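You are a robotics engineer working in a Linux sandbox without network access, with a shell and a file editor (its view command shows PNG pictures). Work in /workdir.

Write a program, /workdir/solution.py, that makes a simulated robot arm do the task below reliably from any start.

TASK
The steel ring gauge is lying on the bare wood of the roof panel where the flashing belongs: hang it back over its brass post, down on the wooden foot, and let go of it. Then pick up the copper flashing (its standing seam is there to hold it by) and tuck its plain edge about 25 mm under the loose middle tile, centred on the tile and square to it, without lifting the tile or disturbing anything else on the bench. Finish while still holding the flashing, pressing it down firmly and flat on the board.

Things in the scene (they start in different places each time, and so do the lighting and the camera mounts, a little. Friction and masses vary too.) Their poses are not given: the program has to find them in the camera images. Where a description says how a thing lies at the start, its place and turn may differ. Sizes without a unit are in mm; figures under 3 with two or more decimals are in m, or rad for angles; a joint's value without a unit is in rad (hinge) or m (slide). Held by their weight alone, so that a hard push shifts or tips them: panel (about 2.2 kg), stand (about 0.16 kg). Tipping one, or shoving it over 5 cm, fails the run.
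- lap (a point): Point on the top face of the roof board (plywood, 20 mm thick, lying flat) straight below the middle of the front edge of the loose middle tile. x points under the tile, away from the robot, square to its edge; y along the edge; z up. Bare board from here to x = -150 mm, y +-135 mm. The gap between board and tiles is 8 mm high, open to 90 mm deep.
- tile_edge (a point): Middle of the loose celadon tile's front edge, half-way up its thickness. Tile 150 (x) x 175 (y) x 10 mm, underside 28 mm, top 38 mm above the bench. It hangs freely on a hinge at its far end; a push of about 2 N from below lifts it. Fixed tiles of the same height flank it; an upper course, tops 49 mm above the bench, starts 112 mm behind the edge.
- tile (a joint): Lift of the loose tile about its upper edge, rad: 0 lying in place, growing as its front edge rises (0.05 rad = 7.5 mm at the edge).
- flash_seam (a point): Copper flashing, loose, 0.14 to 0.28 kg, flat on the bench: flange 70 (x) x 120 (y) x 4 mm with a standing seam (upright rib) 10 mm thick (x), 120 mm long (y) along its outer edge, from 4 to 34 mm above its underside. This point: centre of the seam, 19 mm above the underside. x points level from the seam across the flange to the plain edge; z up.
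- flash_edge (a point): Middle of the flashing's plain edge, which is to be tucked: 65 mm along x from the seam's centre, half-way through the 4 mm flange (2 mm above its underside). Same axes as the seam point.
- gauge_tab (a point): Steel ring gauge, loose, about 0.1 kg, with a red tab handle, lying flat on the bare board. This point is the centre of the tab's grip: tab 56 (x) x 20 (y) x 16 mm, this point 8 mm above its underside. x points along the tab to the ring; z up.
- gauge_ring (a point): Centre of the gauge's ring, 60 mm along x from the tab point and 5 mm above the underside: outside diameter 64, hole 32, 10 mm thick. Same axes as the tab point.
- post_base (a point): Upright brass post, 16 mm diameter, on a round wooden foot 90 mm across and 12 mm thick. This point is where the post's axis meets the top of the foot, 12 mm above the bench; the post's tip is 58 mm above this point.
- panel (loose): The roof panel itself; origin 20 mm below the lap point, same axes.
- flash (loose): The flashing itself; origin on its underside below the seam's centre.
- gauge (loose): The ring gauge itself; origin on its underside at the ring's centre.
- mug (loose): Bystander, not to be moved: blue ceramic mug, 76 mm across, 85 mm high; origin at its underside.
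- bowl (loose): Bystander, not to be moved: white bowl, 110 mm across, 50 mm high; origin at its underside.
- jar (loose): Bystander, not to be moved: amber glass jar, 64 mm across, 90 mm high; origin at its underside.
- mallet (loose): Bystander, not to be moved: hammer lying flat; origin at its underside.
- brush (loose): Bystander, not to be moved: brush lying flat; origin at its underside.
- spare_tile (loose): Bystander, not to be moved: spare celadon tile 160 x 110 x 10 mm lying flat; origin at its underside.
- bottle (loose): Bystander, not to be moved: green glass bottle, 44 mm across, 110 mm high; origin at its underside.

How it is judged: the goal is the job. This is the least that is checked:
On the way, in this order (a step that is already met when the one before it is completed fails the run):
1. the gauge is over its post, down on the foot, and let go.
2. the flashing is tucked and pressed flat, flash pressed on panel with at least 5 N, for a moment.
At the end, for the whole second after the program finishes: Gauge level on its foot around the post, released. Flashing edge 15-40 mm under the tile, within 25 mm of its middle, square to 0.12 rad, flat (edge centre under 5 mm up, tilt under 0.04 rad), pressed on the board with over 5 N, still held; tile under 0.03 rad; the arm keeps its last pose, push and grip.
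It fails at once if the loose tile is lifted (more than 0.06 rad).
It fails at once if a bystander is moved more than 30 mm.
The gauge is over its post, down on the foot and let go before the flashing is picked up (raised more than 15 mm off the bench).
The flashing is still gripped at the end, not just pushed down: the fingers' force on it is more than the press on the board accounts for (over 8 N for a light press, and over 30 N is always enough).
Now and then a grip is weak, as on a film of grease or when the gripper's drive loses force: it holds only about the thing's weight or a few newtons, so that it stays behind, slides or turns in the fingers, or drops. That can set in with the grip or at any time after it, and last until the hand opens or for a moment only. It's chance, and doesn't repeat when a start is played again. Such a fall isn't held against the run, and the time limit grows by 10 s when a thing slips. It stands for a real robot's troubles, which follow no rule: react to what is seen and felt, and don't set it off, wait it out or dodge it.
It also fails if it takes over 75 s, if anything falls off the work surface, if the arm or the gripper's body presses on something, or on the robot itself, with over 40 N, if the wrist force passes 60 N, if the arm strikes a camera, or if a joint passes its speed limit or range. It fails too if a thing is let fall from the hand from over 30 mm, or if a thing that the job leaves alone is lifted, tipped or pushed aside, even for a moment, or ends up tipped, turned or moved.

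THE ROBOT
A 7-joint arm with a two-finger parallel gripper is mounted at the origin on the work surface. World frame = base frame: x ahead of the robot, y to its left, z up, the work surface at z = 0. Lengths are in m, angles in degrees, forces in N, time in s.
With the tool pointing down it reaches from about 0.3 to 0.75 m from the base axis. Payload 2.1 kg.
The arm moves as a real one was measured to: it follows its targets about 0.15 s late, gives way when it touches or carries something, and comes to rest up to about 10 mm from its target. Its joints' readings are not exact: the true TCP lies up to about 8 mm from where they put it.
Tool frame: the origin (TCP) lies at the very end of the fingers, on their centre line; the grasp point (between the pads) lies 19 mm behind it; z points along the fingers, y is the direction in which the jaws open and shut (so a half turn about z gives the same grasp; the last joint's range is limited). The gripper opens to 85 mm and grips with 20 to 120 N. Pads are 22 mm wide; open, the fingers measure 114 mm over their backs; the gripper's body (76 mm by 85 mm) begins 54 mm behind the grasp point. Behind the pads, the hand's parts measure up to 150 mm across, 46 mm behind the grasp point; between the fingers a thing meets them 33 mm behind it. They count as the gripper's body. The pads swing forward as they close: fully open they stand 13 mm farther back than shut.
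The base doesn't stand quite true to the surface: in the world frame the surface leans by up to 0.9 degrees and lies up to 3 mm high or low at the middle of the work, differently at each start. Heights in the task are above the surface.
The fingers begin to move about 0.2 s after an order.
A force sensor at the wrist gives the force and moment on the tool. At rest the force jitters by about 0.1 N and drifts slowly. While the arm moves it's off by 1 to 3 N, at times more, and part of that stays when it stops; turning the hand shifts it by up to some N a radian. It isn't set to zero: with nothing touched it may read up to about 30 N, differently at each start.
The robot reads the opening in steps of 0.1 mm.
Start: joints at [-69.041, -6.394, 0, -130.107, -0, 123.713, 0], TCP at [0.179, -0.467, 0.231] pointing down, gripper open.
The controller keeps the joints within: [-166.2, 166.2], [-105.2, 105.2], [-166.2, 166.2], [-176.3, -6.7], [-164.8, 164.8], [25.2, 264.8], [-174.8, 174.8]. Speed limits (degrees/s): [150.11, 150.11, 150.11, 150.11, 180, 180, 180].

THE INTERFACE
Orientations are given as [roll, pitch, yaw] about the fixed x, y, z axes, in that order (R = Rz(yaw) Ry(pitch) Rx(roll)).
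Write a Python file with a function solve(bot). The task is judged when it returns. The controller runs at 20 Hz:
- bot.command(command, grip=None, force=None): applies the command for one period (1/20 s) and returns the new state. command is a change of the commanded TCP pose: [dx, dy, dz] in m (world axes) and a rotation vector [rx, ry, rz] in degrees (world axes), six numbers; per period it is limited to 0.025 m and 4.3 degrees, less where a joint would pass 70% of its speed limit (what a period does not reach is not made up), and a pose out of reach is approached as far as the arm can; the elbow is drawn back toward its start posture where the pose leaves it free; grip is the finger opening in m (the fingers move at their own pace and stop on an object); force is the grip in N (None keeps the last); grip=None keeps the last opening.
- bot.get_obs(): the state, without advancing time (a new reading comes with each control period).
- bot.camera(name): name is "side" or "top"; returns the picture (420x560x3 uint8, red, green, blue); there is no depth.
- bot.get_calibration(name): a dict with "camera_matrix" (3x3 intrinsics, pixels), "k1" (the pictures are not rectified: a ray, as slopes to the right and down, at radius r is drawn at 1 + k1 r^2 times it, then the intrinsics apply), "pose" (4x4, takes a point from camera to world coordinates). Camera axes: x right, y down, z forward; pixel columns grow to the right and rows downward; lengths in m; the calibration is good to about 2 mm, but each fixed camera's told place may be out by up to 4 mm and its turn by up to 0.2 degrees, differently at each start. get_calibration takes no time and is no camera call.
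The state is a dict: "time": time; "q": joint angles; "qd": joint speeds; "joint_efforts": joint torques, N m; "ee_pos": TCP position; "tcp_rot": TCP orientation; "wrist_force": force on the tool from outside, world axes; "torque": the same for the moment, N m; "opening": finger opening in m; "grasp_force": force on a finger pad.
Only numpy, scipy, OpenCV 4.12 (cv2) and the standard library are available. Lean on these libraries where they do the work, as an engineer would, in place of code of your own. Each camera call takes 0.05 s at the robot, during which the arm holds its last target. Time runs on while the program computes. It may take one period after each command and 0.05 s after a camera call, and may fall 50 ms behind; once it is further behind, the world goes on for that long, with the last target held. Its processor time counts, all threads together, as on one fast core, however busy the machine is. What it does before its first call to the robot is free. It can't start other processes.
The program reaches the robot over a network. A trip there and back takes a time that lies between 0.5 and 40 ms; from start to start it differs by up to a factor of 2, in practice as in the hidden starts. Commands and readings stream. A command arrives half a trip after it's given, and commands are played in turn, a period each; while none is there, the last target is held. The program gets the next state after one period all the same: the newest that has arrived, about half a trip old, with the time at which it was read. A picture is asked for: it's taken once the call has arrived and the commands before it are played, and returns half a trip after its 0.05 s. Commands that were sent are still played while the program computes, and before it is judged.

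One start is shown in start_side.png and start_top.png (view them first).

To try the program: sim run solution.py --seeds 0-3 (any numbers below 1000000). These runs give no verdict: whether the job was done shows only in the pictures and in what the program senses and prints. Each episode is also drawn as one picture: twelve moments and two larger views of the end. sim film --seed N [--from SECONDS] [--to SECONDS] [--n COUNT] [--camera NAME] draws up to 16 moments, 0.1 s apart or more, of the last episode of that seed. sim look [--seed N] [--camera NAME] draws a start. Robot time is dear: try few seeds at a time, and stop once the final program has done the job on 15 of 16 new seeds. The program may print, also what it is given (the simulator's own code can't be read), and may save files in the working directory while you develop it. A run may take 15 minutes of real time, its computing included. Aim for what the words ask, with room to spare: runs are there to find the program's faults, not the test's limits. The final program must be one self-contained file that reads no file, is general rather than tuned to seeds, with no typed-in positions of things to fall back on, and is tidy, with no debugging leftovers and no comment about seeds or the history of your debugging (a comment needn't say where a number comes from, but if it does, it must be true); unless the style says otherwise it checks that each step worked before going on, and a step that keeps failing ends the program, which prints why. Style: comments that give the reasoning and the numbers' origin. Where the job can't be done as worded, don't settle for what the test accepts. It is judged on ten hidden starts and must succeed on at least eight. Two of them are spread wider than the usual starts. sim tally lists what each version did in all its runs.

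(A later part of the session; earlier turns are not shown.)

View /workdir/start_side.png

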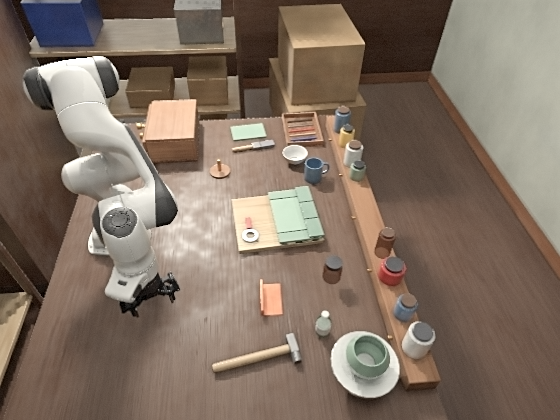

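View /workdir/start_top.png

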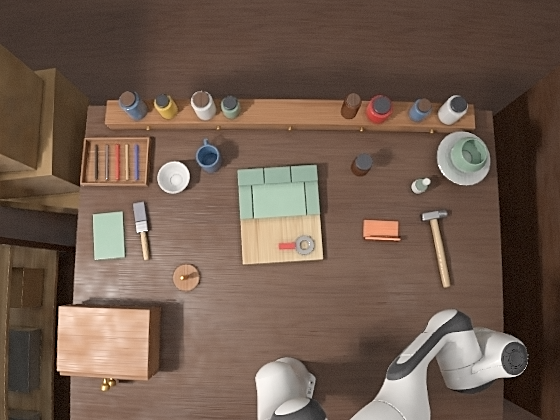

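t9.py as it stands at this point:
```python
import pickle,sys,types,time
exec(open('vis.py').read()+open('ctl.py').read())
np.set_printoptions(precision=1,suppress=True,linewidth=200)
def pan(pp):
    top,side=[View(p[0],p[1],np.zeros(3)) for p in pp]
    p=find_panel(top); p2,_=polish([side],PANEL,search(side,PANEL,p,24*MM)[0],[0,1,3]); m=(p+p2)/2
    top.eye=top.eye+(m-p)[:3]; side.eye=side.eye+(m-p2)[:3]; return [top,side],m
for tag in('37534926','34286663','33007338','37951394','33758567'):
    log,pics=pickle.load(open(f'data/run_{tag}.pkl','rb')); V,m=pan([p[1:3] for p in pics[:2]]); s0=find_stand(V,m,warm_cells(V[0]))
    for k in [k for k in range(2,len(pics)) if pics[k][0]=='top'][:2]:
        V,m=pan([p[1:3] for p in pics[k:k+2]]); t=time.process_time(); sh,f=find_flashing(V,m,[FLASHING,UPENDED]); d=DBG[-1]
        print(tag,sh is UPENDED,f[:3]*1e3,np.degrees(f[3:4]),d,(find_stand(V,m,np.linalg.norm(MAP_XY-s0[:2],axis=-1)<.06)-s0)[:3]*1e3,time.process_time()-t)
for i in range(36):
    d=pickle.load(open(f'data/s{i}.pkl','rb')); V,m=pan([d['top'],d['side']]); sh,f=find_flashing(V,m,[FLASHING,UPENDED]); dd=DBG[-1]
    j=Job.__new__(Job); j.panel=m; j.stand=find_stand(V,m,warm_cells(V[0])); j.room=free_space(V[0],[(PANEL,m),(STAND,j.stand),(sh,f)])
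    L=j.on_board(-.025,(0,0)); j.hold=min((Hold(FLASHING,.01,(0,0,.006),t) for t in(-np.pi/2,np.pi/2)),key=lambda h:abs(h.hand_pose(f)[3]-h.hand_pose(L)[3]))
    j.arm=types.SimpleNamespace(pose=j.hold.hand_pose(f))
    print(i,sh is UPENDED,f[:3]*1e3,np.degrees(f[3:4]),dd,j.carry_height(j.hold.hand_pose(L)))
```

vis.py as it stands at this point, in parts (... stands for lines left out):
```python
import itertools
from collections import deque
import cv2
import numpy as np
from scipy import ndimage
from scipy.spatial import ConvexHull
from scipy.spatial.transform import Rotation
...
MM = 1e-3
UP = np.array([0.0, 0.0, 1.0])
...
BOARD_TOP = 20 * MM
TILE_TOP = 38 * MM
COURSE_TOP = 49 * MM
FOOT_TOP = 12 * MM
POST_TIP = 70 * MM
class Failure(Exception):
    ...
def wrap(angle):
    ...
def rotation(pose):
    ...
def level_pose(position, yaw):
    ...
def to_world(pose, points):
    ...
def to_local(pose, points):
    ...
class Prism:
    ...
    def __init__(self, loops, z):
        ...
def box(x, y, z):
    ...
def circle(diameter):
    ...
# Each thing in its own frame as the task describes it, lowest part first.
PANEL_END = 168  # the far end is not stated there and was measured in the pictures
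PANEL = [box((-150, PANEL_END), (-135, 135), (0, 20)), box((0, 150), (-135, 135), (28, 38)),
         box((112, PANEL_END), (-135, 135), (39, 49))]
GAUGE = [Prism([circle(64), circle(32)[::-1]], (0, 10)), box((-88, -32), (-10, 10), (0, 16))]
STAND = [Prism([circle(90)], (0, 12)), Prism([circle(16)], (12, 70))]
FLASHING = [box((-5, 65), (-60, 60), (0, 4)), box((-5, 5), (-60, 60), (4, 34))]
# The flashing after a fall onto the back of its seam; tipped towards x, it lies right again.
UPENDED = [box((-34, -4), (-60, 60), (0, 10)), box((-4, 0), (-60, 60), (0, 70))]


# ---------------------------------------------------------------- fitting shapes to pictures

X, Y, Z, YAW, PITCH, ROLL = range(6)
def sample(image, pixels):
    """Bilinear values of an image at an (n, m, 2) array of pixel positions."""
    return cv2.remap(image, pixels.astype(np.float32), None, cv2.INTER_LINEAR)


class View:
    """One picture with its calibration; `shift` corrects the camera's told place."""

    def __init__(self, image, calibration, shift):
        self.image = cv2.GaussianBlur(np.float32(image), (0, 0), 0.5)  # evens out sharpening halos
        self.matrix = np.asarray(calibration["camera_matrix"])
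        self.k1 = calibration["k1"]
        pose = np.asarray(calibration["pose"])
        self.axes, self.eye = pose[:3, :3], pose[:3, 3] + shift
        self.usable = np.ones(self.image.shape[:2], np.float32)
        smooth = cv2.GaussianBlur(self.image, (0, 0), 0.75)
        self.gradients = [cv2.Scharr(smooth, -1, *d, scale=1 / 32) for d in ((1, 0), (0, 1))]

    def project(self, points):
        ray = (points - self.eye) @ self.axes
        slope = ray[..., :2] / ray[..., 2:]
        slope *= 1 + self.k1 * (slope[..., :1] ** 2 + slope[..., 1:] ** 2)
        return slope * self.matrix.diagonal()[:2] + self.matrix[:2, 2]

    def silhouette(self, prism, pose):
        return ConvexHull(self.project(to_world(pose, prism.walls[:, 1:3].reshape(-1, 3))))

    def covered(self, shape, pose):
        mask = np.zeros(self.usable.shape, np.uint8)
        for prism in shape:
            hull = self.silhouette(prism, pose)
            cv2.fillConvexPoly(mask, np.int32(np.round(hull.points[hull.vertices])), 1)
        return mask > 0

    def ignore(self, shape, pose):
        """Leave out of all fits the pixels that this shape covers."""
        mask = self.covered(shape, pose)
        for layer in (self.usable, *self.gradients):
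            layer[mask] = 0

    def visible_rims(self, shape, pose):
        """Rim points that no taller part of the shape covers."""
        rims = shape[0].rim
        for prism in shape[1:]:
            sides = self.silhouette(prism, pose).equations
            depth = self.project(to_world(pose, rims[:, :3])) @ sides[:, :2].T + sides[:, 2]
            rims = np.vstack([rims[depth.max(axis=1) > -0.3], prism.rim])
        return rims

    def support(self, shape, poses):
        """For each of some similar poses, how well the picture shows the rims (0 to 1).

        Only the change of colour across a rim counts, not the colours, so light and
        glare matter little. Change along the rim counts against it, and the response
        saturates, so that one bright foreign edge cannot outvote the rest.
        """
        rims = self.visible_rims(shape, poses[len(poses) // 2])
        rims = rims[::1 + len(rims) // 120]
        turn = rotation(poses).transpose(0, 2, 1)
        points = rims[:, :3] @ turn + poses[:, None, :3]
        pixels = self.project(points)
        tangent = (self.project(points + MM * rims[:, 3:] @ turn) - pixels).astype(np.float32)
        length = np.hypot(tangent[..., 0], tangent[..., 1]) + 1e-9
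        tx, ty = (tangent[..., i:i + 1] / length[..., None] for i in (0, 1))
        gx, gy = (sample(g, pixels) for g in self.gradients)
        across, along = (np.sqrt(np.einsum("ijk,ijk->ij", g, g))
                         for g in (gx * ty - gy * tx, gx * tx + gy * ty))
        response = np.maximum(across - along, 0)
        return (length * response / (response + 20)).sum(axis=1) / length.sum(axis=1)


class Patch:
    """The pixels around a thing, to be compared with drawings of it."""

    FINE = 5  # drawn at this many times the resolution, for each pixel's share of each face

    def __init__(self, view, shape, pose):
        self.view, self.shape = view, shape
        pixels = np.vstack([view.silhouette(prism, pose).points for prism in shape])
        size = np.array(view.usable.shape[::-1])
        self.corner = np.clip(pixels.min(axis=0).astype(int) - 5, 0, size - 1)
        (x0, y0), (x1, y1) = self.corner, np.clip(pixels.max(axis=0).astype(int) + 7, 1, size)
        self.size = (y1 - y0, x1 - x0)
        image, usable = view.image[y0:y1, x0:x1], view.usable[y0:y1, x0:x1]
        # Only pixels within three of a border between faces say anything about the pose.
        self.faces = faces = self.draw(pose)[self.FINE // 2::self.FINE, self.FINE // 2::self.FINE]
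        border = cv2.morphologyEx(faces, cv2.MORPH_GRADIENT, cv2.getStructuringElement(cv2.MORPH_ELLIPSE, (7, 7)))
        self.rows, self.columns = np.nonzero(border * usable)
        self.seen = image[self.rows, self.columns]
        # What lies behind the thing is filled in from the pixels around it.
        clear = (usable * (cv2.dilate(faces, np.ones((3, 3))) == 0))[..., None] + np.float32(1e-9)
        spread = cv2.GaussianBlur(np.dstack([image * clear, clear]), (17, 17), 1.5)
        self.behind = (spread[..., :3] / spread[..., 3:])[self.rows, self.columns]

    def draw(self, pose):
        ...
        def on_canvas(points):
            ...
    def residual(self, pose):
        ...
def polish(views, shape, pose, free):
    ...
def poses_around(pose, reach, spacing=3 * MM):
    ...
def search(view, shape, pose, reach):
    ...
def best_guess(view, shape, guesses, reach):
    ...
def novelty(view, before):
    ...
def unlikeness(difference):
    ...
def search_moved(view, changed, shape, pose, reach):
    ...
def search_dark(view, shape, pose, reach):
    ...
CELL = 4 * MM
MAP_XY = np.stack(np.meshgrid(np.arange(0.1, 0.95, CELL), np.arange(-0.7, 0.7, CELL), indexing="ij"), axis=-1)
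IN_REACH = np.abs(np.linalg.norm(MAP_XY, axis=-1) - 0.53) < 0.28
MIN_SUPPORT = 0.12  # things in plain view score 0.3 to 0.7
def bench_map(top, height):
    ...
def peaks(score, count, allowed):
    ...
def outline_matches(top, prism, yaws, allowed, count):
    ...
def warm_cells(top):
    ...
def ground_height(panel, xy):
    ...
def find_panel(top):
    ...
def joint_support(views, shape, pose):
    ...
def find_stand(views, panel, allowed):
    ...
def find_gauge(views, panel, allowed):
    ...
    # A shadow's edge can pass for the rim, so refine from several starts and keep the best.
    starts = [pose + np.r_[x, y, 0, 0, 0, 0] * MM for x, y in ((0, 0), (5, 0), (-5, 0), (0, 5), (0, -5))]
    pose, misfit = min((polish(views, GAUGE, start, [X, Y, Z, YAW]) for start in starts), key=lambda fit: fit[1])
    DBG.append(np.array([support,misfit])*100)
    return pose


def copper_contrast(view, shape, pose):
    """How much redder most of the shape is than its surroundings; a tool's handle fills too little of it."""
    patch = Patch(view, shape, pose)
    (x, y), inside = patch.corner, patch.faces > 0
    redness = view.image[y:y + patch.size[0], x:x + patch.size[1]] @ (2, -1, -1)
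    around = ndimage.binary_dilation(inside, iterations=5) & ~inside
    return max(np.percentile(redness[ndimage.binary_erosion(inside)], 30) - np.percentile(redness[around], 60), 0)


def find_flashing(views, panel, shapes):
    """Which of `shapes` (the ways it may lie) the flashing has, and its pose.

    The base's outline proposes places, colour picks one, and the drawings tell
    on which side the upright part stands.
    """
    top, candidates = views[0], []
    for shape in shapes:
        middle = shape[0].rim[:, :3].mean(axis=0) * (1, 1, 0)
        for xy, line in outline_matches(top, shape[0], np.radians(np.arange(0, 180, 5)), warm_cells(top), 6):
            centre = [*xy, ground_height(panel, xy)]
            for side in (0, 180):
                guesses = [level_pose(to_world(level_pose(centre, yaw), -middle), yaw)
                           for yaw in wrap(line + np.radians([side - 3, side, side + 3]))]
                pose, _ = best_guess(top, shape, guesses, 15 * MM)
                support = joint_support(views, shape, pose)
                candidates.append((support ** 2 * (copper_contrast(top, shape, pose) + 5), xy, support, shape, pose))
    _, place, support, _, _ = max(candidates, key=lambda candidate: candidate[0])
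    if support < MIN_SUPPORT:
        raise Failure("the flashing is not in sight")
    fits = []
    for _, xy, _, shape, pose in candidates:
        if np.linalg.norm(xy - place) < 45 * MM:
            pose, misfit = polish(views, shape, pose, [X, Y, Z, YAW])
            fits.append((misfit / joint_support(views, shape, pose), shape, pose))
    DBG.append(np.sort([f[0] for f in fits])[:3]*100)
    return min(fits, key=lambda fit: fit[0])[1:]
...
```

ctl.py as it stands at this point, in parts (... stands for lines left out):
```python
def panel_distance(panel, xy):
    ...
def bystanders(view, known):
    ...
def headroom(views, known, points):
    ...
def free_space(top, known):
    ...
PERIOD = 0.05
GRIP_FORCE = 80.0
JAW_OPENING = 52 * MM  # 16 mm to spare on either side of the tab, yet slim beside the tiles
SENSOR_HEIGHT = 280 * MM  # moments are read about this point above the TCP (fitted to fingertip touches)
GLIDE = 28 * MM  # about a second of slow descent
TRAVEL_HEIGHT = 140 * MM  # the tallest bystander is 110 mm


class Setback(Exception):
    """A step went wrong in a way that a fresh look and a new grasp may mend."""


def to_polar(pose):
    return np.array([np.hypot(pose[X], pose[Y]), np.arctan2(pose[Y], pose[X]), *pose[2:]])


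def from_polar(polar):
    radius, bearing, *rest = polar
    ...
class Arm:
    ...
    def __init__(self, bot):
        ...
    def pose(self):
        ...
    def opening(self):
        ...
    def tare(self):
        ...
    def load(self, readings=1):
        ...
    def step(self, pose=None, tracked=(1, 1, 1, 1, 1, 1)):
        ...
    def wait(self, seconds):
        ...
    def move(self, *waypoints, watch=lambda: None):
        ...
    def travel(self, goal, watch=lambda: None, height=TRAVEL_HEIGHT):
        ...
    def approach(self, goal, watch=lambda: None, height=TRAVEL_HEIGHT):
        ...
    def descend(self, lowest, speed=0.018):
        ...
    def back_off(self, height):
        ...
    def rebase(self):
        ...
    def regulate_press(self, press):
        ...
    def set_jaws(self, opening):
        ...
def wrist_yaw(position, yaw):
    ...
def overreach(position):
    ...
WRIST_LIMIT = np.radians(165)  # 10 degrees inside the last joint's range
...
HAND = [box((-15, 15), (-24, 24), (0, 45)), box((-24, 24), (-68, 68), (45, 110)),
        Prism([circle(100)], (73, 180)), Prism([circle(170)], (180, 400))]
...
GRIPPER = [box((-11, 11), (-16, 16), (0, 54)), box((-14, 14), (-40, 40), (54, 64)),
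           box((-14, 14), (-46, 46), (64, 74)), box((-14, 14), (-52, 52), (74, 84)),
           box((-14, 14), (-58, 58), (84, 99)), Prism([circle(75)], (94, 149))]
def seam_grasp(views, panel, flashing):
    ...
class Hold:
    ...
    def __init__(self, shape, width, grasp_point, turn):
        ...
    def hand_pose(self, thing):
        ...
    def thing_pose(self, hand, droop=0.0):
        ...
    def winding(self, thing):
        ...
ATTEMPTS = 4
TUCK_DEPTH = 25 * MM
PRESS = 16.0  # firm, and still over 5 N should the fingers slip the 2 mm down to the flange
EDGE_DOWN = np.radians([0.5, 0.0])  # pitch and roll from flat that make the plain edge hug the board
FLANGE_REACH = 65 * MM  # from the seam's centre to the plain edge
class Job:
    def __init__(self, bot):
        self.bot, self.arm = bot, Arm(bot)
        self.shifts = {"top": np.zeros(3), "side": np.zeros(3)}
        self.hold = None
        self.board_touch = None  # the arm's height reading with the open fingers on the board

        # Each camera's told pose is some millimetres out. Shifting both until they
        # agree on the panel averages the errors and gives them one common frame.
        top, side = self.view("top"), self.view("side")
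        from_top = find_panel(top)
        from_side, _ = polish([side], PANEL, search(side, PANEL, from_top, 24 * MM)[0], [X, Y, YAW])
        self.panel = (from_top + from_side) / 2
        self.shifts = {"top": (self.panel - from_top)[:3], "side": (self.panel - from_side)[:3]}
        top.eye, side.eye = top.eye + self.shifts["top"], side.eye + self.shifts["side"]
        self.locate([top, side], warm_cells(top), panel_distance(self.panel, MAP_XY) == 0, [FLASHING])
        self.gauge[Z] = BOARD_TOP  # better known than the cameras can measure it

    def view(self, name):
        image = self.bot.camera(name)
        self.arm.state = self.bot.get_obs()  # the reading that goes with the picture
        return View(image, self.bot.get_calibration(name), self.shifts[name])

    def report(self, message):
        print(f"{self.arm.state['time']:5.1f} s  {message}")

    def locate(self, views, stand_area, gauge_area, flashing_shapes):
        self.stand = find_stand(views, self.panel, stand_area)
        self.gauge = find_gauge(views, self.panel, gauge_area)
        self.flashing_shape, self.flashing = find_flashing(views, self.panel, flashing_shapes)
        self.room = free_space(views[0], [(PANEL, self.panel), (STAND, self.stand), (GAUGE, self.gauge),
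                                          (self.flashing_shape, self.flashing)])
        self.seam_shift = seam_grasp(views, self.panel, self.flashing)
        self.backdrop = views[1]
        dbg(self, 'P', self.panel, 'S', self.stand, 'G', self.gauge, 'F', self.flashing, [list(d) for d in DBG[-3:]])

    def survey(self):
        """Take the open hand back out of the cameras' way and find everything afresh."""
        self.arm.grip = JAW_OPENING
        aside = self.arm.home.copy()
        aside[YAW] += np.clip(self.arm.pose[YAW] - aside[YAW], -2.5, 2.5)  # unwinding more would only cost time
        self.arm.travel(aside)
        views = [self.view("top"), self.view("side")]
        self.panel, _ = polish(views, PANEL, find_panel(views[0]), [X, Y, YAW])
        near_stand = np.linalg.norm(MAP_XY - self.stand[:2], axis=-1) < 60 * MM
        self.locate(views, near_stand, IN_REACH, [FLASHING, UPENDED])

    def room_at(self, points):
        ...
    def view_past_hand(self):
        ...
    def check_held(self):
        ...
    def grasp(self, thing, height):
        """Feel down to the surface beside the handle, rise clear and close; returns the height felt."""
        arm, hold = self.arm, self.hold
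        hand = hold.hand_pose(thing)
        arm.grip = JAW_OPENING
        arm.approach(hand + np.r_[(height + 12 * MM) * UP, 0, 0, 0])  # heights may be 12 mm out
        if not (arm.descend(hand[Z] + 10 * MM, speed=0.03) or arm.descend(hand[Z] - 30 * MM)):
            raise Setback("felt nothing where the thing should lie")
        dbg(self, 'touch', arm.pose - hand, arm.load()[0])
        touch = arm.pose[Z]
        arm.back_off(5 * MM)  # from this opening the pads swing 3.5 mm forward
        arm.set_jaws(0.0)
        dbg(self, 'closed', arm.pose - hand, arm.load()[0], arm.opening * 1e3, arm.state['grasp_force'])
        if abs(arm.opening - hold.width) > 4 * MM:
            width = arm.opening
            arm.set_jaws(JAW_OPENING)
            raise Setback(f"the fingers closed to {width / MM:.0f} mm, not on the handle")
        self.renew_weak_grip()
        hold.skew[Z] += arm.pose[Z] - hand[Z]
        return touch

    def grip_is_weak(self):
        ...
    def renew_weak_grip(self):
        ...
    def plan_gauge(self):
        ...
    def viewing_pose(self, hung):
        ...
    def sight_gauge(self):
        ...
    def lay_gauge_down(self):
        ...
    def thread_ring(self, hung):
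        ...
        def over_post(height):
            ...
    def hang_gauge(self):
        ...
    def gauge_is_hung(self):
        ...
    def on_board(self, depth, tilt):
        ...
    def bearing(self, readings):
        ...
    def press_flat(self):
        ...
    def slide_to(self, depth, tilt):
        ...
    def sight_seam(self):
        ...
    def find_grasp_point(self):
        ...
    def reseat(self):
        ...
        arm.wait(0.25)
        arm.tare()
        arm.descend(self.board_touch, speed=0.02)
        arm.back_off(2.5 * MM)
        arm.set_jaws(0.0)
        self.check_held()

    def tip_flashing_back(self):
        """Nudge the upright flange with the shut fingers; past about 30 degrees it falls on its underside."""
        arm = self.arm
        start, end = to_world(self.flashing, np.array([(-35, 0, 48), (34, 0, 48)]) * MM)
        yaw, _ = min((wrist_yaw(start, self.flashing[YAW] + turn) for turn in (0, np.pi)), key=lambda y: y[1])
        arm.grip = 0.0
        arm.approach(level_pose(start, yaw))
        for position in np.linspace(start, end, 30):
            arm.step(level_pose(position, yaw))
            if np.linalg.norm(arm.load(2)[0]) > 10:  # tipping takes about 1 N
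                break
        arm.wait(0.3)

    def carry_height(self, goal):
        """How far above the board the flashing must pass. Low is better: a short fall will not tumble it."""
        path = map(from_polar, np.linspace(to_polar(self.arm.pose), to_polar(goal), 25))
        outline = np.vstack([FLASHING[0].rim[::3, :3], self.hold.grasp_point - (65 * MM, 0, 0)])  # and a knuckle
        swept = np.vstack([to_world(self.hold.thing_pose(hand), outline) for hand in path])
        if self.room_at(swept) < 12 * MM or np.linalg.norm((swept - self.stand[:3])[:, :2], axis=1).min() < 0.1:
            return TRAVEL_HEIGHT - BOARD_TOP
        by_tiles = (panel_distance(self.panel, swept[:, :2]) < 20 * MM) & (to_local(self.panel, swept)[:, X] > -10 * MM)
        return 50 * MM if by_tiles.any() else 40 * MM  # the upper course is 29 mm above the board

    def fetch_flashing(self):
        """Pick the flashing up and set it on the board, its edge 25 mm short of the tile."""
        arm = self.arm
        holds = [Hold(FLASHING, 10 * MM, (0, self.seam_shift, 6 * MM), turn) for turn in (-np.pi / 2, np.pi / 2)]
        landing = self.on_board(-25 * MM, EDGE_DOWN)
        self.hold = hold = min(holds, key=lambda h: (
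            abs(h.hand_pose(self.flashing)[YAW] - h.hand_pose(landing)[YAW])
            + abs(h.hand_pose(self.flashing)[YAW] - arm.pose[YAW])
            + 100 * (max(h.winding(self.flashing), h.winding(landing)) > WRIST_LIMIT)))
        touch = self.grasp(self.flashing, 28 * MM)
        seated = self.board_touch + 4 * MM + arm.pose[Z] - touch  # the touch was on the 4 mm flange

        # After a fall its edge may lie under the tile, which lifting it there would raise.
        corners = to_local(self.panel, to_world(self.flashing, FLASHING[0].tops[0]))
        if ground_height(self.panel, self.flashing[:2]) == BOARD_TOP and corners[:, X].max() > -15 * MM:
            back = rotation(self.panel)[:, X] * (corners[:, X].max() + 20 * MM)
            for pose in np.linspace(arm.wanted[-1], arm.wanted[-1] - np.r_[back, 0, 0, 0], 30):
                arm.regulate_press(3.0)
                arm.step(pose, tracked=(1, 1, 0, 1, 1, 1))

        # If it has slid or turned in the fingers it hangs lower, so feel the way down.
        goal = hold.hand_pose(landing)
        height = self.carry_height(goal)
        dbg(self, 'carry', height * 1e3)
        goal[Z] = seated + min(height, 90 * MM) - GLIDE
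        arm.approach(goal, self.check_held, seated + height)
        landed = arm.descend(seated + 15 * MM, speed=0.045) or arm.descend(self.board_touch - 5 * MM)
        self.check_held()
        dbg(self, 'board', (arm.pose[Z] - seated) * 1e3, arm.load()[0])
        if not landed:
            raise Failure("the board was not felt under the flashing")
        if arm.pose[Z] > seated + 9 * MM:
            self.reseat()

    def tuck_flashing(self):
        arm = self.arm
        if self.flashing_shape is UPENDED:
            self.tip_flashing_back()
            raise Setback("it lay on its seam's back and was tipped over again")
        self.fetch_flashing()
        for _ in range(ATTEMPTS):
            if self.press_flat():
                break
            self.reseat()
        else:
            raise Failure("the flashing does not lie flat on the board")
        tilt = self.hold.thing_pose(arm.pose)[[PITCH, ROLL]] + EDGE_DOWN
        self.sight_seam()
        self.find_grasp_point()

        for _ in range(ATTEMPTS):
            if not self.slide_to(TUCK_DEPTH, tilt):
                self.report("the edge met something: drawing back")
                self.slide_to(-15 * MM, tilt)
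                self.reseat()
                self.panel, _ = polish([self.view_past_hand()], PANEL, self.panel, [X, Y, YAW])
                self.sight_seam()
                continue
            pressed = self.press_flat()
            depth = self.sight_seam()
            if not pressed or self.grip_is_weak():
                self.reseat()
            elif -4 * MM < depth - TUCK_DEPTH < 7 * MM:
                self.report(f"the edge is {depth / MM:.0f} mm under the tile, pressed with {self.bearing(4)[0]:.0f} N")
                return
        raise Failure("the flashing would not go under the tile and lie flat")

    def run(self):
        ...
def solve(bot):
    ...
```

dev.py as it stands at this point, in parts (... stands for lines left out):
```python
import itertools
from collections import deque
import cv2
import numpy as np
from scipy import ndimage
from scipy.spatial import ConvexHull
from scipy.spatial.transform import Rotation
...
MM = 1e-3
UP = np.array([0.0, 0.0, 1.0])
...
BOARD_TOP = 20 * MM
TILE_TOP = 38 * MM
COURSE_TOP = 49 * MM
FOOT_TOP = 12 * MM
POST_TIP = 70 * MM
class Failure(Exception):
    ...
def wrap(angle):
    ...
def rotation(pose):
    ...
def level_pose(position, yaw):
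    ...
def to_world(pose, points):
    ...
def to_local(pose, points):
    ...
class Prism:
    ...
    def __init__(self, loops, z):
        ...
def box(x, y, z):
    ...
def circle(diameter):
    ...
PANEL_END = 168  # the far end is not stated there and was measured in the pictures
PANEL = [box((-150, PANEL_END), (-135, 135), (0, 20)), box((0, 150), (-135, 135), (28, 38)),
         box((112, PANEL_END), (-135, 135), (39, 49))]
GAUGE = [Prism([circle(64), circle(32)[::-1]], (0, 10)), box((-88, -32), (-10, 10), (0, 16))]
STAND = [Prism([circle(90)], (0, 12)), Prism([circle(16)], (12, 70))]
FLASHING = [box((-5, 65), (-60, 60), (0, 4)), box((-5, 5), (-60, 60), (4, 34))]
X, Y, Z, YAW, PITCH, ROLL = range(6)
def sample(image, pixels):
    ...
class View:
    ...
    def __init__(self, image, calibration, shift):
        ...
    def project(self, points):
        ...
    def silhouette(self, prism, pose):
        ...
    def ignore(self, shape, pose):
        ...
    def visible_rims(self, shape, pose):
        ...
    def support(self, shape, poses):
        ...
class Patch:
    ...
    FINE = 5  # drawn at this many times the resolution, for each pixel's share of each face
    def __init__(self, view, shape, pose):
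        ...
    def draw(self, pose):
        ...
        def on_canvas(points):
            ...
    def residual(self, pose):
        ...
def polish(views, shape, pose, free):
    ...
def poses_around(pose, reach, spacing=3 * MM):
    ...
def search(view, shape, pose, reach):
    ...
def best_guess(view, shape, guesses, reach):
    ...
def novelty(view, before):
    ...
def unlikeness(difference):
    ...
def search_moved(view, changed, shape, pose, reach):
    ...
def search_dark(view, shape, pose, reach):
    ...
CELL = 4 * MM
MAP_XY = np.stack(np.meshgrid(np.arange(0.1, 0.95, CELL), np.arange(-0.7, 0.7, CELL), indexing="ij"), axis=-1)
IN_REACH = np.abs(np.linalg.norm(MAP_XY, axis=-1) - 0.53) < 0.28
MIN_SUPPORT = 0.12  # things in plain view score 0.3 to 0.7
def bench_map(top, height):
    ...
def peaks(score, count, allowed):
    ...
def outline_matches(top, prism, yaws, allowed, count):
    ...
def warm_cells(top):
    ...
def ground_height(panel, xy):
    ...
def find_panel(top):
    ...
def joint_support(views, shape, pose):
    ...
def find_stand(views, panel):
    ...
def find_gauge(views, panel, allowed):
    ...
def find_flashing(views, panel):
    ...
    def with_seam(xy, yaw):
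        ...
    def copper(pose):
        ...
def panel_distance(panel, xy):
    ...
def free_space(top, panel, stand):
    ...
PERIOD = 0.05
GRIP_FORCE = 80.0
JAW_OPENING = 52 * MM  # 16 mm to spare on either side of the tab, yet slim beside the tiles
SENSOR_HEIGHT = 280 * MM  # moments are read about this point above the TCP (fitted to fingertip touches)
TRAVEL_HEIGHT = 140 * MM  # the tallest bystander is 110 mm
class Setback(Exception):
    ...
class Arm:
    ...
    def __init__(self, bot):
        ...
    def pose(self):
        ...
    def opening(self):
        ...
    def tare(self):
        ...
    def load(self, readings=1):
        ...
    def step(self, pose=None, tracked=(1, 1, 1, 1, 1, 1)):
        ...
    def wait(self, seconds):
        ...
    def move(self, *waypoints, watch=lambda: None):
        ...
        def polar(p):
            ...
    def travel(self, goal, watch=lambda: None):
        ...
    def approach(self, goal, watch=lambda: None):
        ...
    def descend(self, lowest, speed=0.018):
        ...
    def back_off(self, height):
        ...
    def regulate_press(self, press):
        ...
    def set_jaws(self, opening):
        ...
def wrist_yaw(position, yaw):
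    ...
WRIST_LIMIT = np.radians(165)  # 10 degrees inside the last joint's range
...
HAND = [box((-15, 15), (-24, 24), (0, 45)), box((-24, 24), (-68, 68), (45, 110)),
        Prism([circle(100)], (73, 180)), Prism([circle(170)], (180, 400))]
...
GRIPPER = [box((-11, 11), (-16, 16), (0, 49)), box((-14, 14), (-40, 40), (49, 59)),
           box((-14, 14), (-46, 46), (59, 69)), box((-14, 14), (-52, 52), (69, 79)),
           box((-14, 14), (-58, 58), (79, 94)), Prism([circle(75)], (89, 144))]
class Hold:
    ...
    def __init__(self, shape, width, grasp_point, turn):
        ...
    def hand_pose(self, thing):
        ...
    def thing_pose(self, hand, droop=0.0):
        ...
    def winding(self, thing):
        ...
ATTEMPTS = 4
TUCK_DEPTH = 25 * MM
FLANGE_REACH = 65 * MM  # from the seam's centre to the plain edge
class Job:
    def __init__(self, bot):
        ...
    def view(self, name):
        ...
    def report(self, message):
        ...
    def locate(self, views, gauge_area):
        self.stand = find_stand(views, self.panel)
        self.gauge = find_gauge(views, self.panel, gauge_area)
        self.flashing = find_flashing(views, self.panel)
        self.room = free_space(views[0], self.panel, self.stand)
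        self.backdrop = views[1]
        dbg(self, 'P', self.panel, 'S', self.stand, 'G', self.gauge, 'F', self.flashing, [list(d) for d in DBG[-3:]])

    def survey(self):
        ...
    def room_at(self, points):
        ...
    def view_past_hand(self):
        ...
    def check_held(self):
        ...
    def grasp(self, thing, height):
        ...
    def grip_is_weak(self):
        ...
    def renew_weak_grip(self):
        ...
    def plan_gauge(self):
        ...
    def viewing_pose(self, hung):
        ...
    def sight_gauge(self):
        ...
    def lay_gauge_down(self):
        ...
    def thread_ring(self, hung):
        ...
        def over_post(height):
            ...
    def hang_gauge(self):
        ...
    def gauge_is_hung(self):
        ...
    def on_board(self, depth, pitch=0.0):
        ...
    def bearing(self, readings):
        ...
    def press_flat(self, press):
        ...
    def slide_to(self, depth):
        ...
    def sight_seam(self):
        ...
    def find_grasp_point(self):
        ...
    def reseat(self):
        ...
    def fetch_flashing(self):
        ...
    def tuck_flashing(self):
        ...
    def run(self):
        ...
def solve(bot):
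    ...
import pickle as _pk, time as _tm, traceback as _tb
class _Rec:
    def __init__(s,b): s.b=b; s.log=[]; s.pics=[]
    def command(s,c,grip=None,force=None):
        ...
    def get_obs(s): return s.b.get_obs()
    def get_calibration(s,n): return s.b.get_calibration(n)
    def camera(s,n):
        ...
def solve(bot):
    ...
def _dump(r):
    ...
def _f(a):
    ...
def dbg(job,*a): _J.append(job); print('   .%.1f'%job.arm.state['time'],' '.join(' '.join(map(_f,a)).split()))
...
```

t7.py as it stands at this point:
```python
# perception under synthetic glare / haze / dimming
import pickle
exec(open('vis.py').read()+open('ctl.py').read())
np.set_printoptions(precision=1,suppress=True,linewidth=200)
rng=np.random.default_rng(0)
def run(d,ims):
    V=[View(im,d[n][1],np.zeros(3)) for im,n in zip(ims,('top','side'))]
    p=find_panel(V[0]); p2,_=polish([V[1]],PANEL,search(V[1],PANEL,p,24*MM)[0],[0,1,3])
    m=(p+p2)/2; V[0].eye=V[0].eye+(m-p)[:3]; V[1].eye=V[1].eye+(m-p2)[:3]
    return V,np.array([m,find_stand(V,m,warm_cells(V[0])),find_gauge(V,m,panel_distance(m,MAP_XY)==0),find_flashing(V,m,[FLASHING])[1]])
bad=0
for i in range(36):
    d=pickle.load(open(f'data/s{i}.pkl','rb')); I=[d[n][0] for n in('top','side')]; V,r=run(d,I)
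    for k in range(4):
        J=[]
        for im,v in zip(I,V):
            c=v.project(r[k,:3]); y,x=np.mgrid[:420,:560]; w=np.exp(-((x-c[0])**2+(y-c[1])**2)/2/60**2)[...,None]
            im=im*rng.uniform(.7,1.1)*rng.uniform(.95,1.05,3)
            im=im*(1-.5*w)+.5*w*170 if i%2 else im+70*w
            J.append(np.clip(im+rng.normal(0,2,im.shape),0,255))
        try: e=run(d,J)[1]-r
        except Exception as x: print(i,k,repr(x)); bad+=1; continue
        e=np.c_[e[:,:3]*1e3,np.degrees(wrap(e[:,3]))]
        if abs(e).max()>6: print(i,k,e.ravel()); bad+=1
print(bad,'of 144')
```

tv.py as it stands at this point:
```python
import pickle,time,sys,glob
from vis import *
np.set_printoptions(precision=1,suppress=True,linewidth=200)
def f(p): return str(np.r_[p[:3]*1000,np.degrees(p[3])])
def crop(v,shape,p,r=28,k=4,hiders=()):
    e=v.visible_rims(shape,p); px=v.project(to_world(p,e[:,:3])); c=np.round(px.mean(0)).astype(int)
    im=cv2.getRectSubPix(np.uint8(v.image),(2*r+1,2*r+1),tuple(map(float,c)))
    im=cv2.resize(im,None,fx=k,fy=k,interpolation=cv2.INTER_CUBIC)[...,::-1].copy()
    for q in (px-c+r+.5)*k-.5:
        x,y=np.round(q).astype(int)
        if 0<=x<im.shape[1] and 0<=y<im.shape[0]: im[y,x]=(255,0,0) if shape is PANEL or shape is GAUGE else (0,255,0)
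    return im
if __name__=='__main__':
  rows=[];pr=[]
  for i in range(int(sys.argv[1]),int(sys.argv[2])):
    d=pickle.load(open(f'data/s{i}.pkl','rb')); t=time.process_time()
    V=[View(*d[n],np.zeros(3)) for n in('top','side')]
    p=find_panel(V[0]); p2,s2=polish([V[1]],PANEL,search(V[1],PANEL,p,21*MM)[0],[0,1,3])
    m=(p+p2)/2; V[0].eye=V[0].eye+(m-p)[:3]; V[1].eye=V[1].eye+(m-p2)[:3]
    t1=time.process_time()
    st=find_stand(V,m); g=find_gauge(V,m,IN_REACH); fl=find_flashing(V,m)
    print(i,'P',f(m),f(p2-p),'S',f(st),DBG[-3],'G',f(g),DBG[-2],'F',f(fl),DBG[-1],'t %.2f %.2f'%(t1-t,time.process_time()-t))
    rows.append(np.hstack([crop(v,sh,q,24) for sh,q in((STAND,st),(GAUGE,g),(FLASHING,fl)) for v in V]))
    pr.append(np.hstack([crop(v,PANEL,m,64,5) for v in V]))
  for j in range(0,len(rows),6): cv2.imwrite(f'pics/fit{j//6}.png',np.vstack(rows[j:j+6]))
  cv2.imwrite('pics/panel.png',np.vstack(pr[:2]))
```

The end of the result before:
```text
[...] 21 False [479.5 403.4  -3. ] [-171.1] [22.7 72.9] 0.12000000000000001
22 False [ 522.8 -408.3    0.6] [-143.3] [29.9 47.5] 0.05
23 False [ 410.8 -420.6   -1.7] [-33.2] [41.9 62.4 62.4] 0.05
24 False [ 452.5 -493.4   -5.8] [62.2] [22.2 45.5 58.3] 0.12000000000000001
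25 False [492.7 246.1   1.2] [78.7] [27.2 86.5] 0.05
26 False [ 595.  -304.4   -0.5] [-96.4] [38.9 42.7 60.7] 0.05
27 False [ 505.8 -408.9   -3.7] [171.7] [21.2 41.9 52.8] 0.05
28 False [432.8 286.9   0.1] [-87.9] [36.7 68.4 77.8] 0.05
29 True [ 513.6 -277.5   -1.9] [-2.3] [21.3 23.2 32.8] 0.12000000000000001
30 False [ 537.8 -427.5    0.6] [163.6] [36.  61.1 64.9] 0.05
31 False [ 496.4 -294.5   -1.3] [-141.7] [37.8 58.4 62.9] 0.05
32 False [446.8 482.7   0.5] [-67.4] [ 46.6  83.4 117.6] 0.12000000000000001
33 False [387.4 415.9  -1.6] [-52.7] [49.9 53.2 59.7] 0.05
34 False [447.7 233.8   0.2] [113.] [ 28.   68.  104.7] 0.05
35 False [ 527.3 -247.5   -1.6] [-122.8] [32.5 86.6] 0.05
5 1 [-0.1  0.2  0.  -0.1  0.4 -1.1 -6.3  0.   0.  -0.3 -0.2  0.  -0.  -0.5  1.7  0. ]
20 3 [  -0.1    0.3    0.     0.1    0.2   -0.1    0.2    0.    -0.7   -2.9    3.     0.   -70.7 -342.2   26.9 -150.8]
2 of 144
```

```bash
cd /workdir; python3 - <<'E'
s=open('t9.py').read(); s=s[:s.index("for tag in")]+'''
from tv import crop
log,pics=pickle.load(open('data/run_37534926.pkl','rb')); V,m=pan([p[1:3] for p in pics[-2:]]); rows=[]
def show(V,L):
    r=[]
    for sh,p in L:
        p,mis=polish(V,sh,search(V[1],sh,level_pose(p[:3],np.radians(p[3])),.006)[0],[0,1,2,3]); print(p[:3]*1e3,mis,joint_support(V,sh,p),[copper_contrast(v,sh,p) for v in V]); r+=[crop(v,sh,p,30,5) for v in V]
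    rows.append(np.hstack(r))
print(outline_matches(V[0],UPENDED[0],np.radians(np.arange(0,180,5)),warm_cells(V[0]),6))
show(V,[(UPENDED,[.394,-.0715,.02,179]),(FLASHING,[.454,-.0715,.022,179])])
for i,L in((4,[(UPENDED,[.5734,.38,-.006,-78.5]),(FLASHING,[.556,.453,.001,-78])]),(29,[(UPENDED,[.5136,-.2775,-.002,-2.3]),(FLASHING,[.45,-.274,.002,-3.4])])):
    d=pickle.load(open(f'data/s{i}.pkl','rb')); show(pan([d['top'],d['side']])[0],L)
cv2.imwrite('pics/a.png',np.vstack(rows))
'''
exec(s)
E
```

View /workdir/pics/a.png

```text
[(array([ 0.4, -0.6]), np.float64(1.3962634015954636)), (array([ 0.5, -0.6]), np.float64(1.3962634015954636)), (array([ 0.4, -0.6]), np.float64(1.3962634015954636)), (array([0.5, 0.5]), np.float64(1.5707963267948966)), (array([0.5, 0.5]), np.float64(1.6580627893946132)), (array([0.2, 0.5]), np.float64(1.5707963267948966))]
[399.5 -70.2  14. ] 0.13011604755426492 0.2872978 [np.float64(22.20366668701172), np.float64(57.494598388671875)]
[455.4 -71.8  22.7] 0.1356388702078981 0.34849477 [np.float64(57.80126342773438), np.float64(68.11835327148438)]
[572.3 380.   -7.3] 0.19207234203365822 0.46754026 [np.float64(37.795774841308585), 0]
[552.8 439.1  12.5] 0.2371808532998998 0.44766456 [np.float64(56.282664108276364), 0]
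[ 518.9 -278.5   -3.8] 0.06650503139554037 0.39583728 [np.float64(52.64814453125), np.float64(64.3204574584961)]
[ 450.4 -274.6    1.8] 0.12145513607375129 0.5253111 [np.float64(83.34303588867186), np.float64(80.31359405517578)]
```

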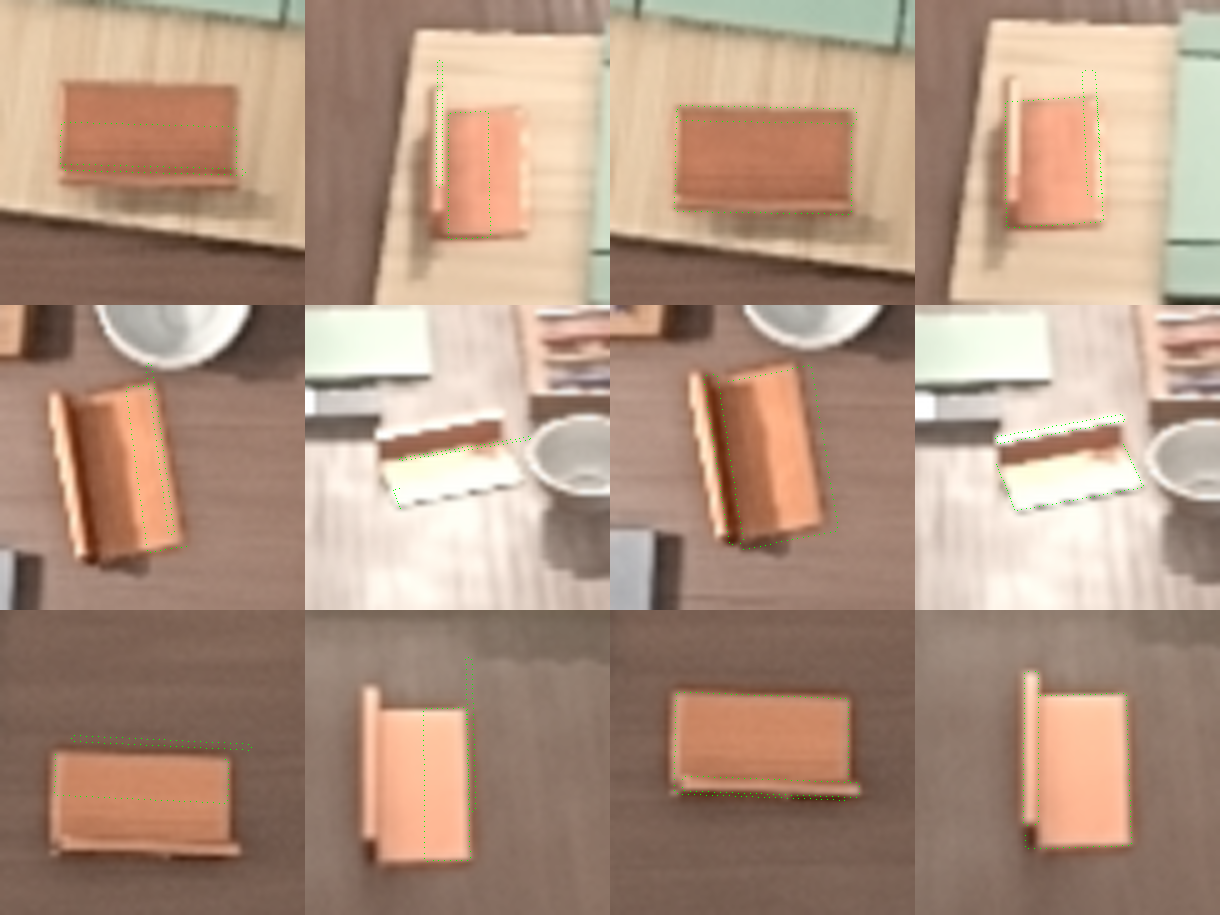

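```bash
cd /workdir; python3 - <<'E'
def cut(a,b,new):
    global s
    i=s.index(a); j=s.index(b,i); s=s[:i]+new+s[j:]
def rep(a,b):
    global s
    assert a in s,a
    s=s.replace(a,b)
s=open('vis.py').read()
cut("# The flashing after a fall","\n\n# ------","")
rep('''    """The pixels around a thing, to be compared with drawings of it."""''','''    """The pixels around a thing in one or more rival poses, to be compared with drawings of it."""''')
rep("def __init__(self, view, shape, pose):","def __init__(self, view, shape, *poses):")
rep(".points for prism in shape])",".points for prism in shape for pose in poses])")
cut("        self.faces = faces =","        self.rows, self.col",'''        drawings = [self.draw(pose)[self.FINE // 2::self.FINE, self.FINE // 2::self.FINE] for pose in poses]
        disc = cv2.getStructuringElement(cv2.MORPH_ELLIPSE, (7, 7))
        border = np.max([cv2.morphologyEx(faces, cv2.MORPH_GRADIENT, disc) for faces in drawings], axis=0)
        self.faces = np.max(drawings, axis=0)
''')
rep("cv2.dilate(faces,","cv2.dilate(self.faces,")
cut("def find_flashing","DBG=[]",'''def other_way_round(flashing):
    """The same flange with the seam along its other long edge."""
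    return level_pose(to_world(flashing, [60 * MM, 0, 0]), wrap(flashing[YAW] + np.pi))


def find_flashing(views, panel):
    """The flange's outline proposes places, colour picks one, drawings tell where the seam stands."""
    top, candidates = views[0], []
    for xy, line in outline_matches(top, FLASHING[0], np.radians(np.arange(0, 180, 5)), warm_cells(top), 8):
        centre = [*xy, ground_height(panel, xy)]
        for side in (0, 180):
            guesses = [level_pose(to_world(level_pose(centre, yaw), [-30 * MM, 0, 0]), yaw)
                       for yaw in wrap(line + np.radians([side - 3, side, side + 3]))]
            pose, _ = best_guess(top, FLASHING, guesses, 12 * MM)
            support = joint_support(views, FLASHING, pose)
            candidates.append((support ** 2 * (copper_contrast(top, pose) + 5), support, pose))
    _, support, pose = max(candidates, key=lambda candidate: candidate[0], default=(0, 0, None))
    if support < MIN_SUPPORT:
        raise Failure("the flashing is not in sight")
    pose, _ = polish(views, FLASHING, pose, [X, Y, Z, YAW])
    rivals = [pose, polish(views, FLASHING, other_way_round(pose), [X, Y, Z, YAW])[0]]
    patches = [Patch(view, FLASHING, *rivals) for view in views]
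    misfits = [sum(unlikeness(patch.residual(rival)).sum() for patch in patches) for rival in rivals]
    support = [joint_support(views, FLASHING, rival) for rival in rivals]
    DBG.append(np.array([misfits[1]/misfits[0],support[0]/support[1]])*100)
    return rivals[np.argmin(np.square(misfits) / support)]
''')
rep("def copper_contrast(view, shape, pose)","def copper_contrast(view, pose)"); rep('''most of the shape is than its surroundings; a tool's handle fills too little of it."""
    patch = Patch(view, shape, pose)''','''a flashing here would be than its surroundings; a tool's handle fills too little of it."""
    patch = Patch(view, FLASHING, pose)''')
open('vis.py','w').write(s)
s=open('ctl.py').read()
cut("    def tip_flashing_back","    def carry_height","")
cut("        if self.flashing_shape is UPENDED","        self.fetch_flashing()","")
rep(", flashing_shapes):","):"); rep("self.flashing_shape, self.flashing = find_flashing(views, self.panel, flashing_shapes)","self.flashing = find_flashing(views, self.panel)")
rep("(self.flashing_shape,","(FLASHING,"); rep(", [FLASHING])",")"); rep(", [FLASHING, UPENDED])",")")
rep("a short fall will not tumble it","a slip then means a short fall")
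rep('''    def fetch_flashing(self):
        """Pick the flashing up and set it on the board, its edge 25 mm short of the tile."""
''','''    def grasp_seam(self, landing):
        """Grasp the seam whichever way round needs less turning of the wrist."""
''')
rep("        landing = self.on_board(-25 * MM, EDGE_DOWN)\n","")
rep('''        touch = self.grasp(self.flashing, 28 * MM)
''','''        return self.grasp(self.flashing, 28 * MM)

    def fetch_flashing(self):
        """Pick the flashing up and set it on the board, its edge 25 mm short of the tile."""
        landing = self.on_board(-25 * MM, EDGE_DOWN)
        try:
            touch = self.grasp_seam(landing)
        except EmptyGrasp:  # seen from straight above, the seam's side is easy to mistake
            self.report("no seam here: trying the flashing's other edge")
            self.flashing, self.seam_shift = other_way_round(self.flashing), 0.0
            touch = self.grasp_seam(landing)
        arm, hold = self.arm, self.hold
''')
rep('''            raise Setback(f"the fingers closed''','''            kind = EmptyGrasp if width < 2 * MM else Setback
            raise kind(f"the fingers closed''')
rep('''def to_polar''','''class EmptyGrasp(Setback):
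    """The fingers closed on nothing."""


def to_polar''')
open('ctl.py','w').write(s)
s=open('t7.py').read(); rep("find_flashing(V,m,[FLASHING])[1]","find_flashing(V,m)"); open('t7.py','w').write(s)
s=open('t9.py').read(); rep("sh,f=find_flashing(V,m,[FLASHING,UPENDED])","sh,f=FLASHING,find_flashing(V,m)"); rep("sh is UPENDED,",""); rep(",'33007338','37951394','33758567'",""); rep("][:2]:","]:"); open('t9.py','w').write(s)
E
export OPENBLAS_NUM_THREADS=1; python3 t7.py > o7 & python3 t9.py; wait; cat o7
```

```text
37534926 [394.3 -70.5  22.4] [-0.8] [105.5 107. ] [ 1.1  1.2 -0.4] 0.247932239
37534926 [395.7 -70.3  22.9] [-1.7] [104.6 113.9] [ 1.4  1.1 -0.3] 0.24777977299999998
37534926 [395.8 -70.5  23.4] [-1.8] [104.8 117.3] [ 1.1  1.1 -0.3] 0.263754676
37534926 [396.  -71.2  24.1] [-1.7] [102.1 111.5] [ 1.5  1.1 -0.2] 0.24080742599999994
34286663 [558.5 455.6   1.1] [-77.7] [112.2 123.2] [ 1.5  2.5 -2.2] 0.24388964599999996
0 [ 518.6 -333.1   -3.8] [-93.4] [132.3 143. ] 0.05
1 [ 547.4 -312.9   -0.1] [10.1] [123.1 123.5] 0.04
2 [592.9 304.1   1.3] [115.6] [149.5 140.8] 0.05
3 [ 499.4 -201.3   -0.6] [-103.1] [124.1 150.2] 0.05
4 [556.3 453.    1.6] [-77.6] [112.  124.1] 0.12000000000000001
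5 [508.6 374.    1.4] [-16.5] [109.1 118.5] 0.12000000000000001
6 [ 453.5 -180.9    0.3] [-109.4] [105.2 132.9] 0.05
7 [569.5 314.9   2. ] [121.2] [159.3 156.7] 0.05
8 [ 442.7 -402.9    1.4] [-36.8] [134.3 137.5] 0.12000000000000001
9 [ 388.5 -426.4    0.7] [61.3] [184.8 143.9] 0.12000000000000001
10 [ 608.8 -335.5   -3.4] [-135.9] [132.7 149. ] 0.12000000000000001
11 [ 430.7 -377.    -0.6] [-17.1] [138.1 116.7] 0.05
12 [ 550.5 -314.2    1.2] [48.3] [172.2 120.7] 0.05
13 [570.9 258.1  -1.4] [61.8] [163.7 161.6] 0.05
14 [ 596.5 -390.2    3.3] [120.9] [178.7 145.2] 0.12000000000000001
15 [365.2 334.4   3.5] [12.4] [116.7 120.8] 0.12000000000000001
16 [419.1 347.   -5.3] [-50.1] [126.9 146.8] 0.05
17 [ 520.3 -260.6   -3. ] [-127.8] [125.8 148.2] 0.05
18 [ 420.4 -350.3   -5.7] [-36.4] [135.3 127.3] 0.05
19 [438.4 363.6   2.3] [-36.8] [123.9 144.9] 0.04
20 [505.1 339.1  -7.6] [61.5] [164.4 152.6] 0.05
21 [479.5 403.4  -3. ] [-171.1] [157.9 123.7] 0.12000000000000001
22 [ 522.8 -408.3    0.6] [-143.3] [136.7 128. ] 0.05
23 [ 410.8 -420.6   -1.7] [-33.2] [119.9 132.1] 0.05
24 [ 452.5 -493.4   -5.8] [62.2] [192.  138.9] 0.12000000000000001
25 [492.7 246.1   1.2] [78.7] [148.3 158.1] 0.05
26 [ 595.  -304.4   -0.5] [-96.4] [102.4 130.3] 0.05
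27 [ 505.8 -408.9   -3.7] [171.7] [136.3 134.3] 0.05
28 [432.8 286.9   0.1] [-87.9] [117.8 130.4] 0.05
29 [ 450.2 -274.5    2.1] [-3.5] [141.9 108.7] 0.05
30 [ 537.8 -427.5    0.6] [163.6] [125.3 130.3] 0.05
31 [ 496.4 -294.5   -1.3] [-141.7] [113.3 147. ] 0.05
32 [446.8 482.7   0.5] [-67.4] [120.1 128.9] 0.12000000000000001
33 [387.4 415.9  -1.6] [-52.7] [123.9 133. ] 0.05
34 [447.7 233.8   0.2] [113.] [157.  174.3] 0.05
35 [ 527.3 -247.5   -1.6] [-122.8] [123.1 148. ] 0.05
2 3 [   0.2    0.3    0.     0.    -0.1    0.2    0.2    0.    -0.5   -1.     0.5   -0.6 -120.8 -529.7    3.8 -115. ]
4 3 [   0.     0.3    0.     0.     0.1    0.1   -0.4    0.    -0.1   -0.3    0.2    0.2 -127.2 -565.4   17.8   63.1]
5 1 [-0.1  0.2  0.  -0.1  0.4 -1.1 -6.3  0.   0.  -0.3 -0.2  0.  -0.  -0.5  1.7  0. ]
20 3 [  -0.1    0.3    0.     0.1    0.2   -0.1    0.2    0.    -0.7   -2.9    3.     0.  -125.2 -348.2   22.7  -60.9]
4 of 144
```

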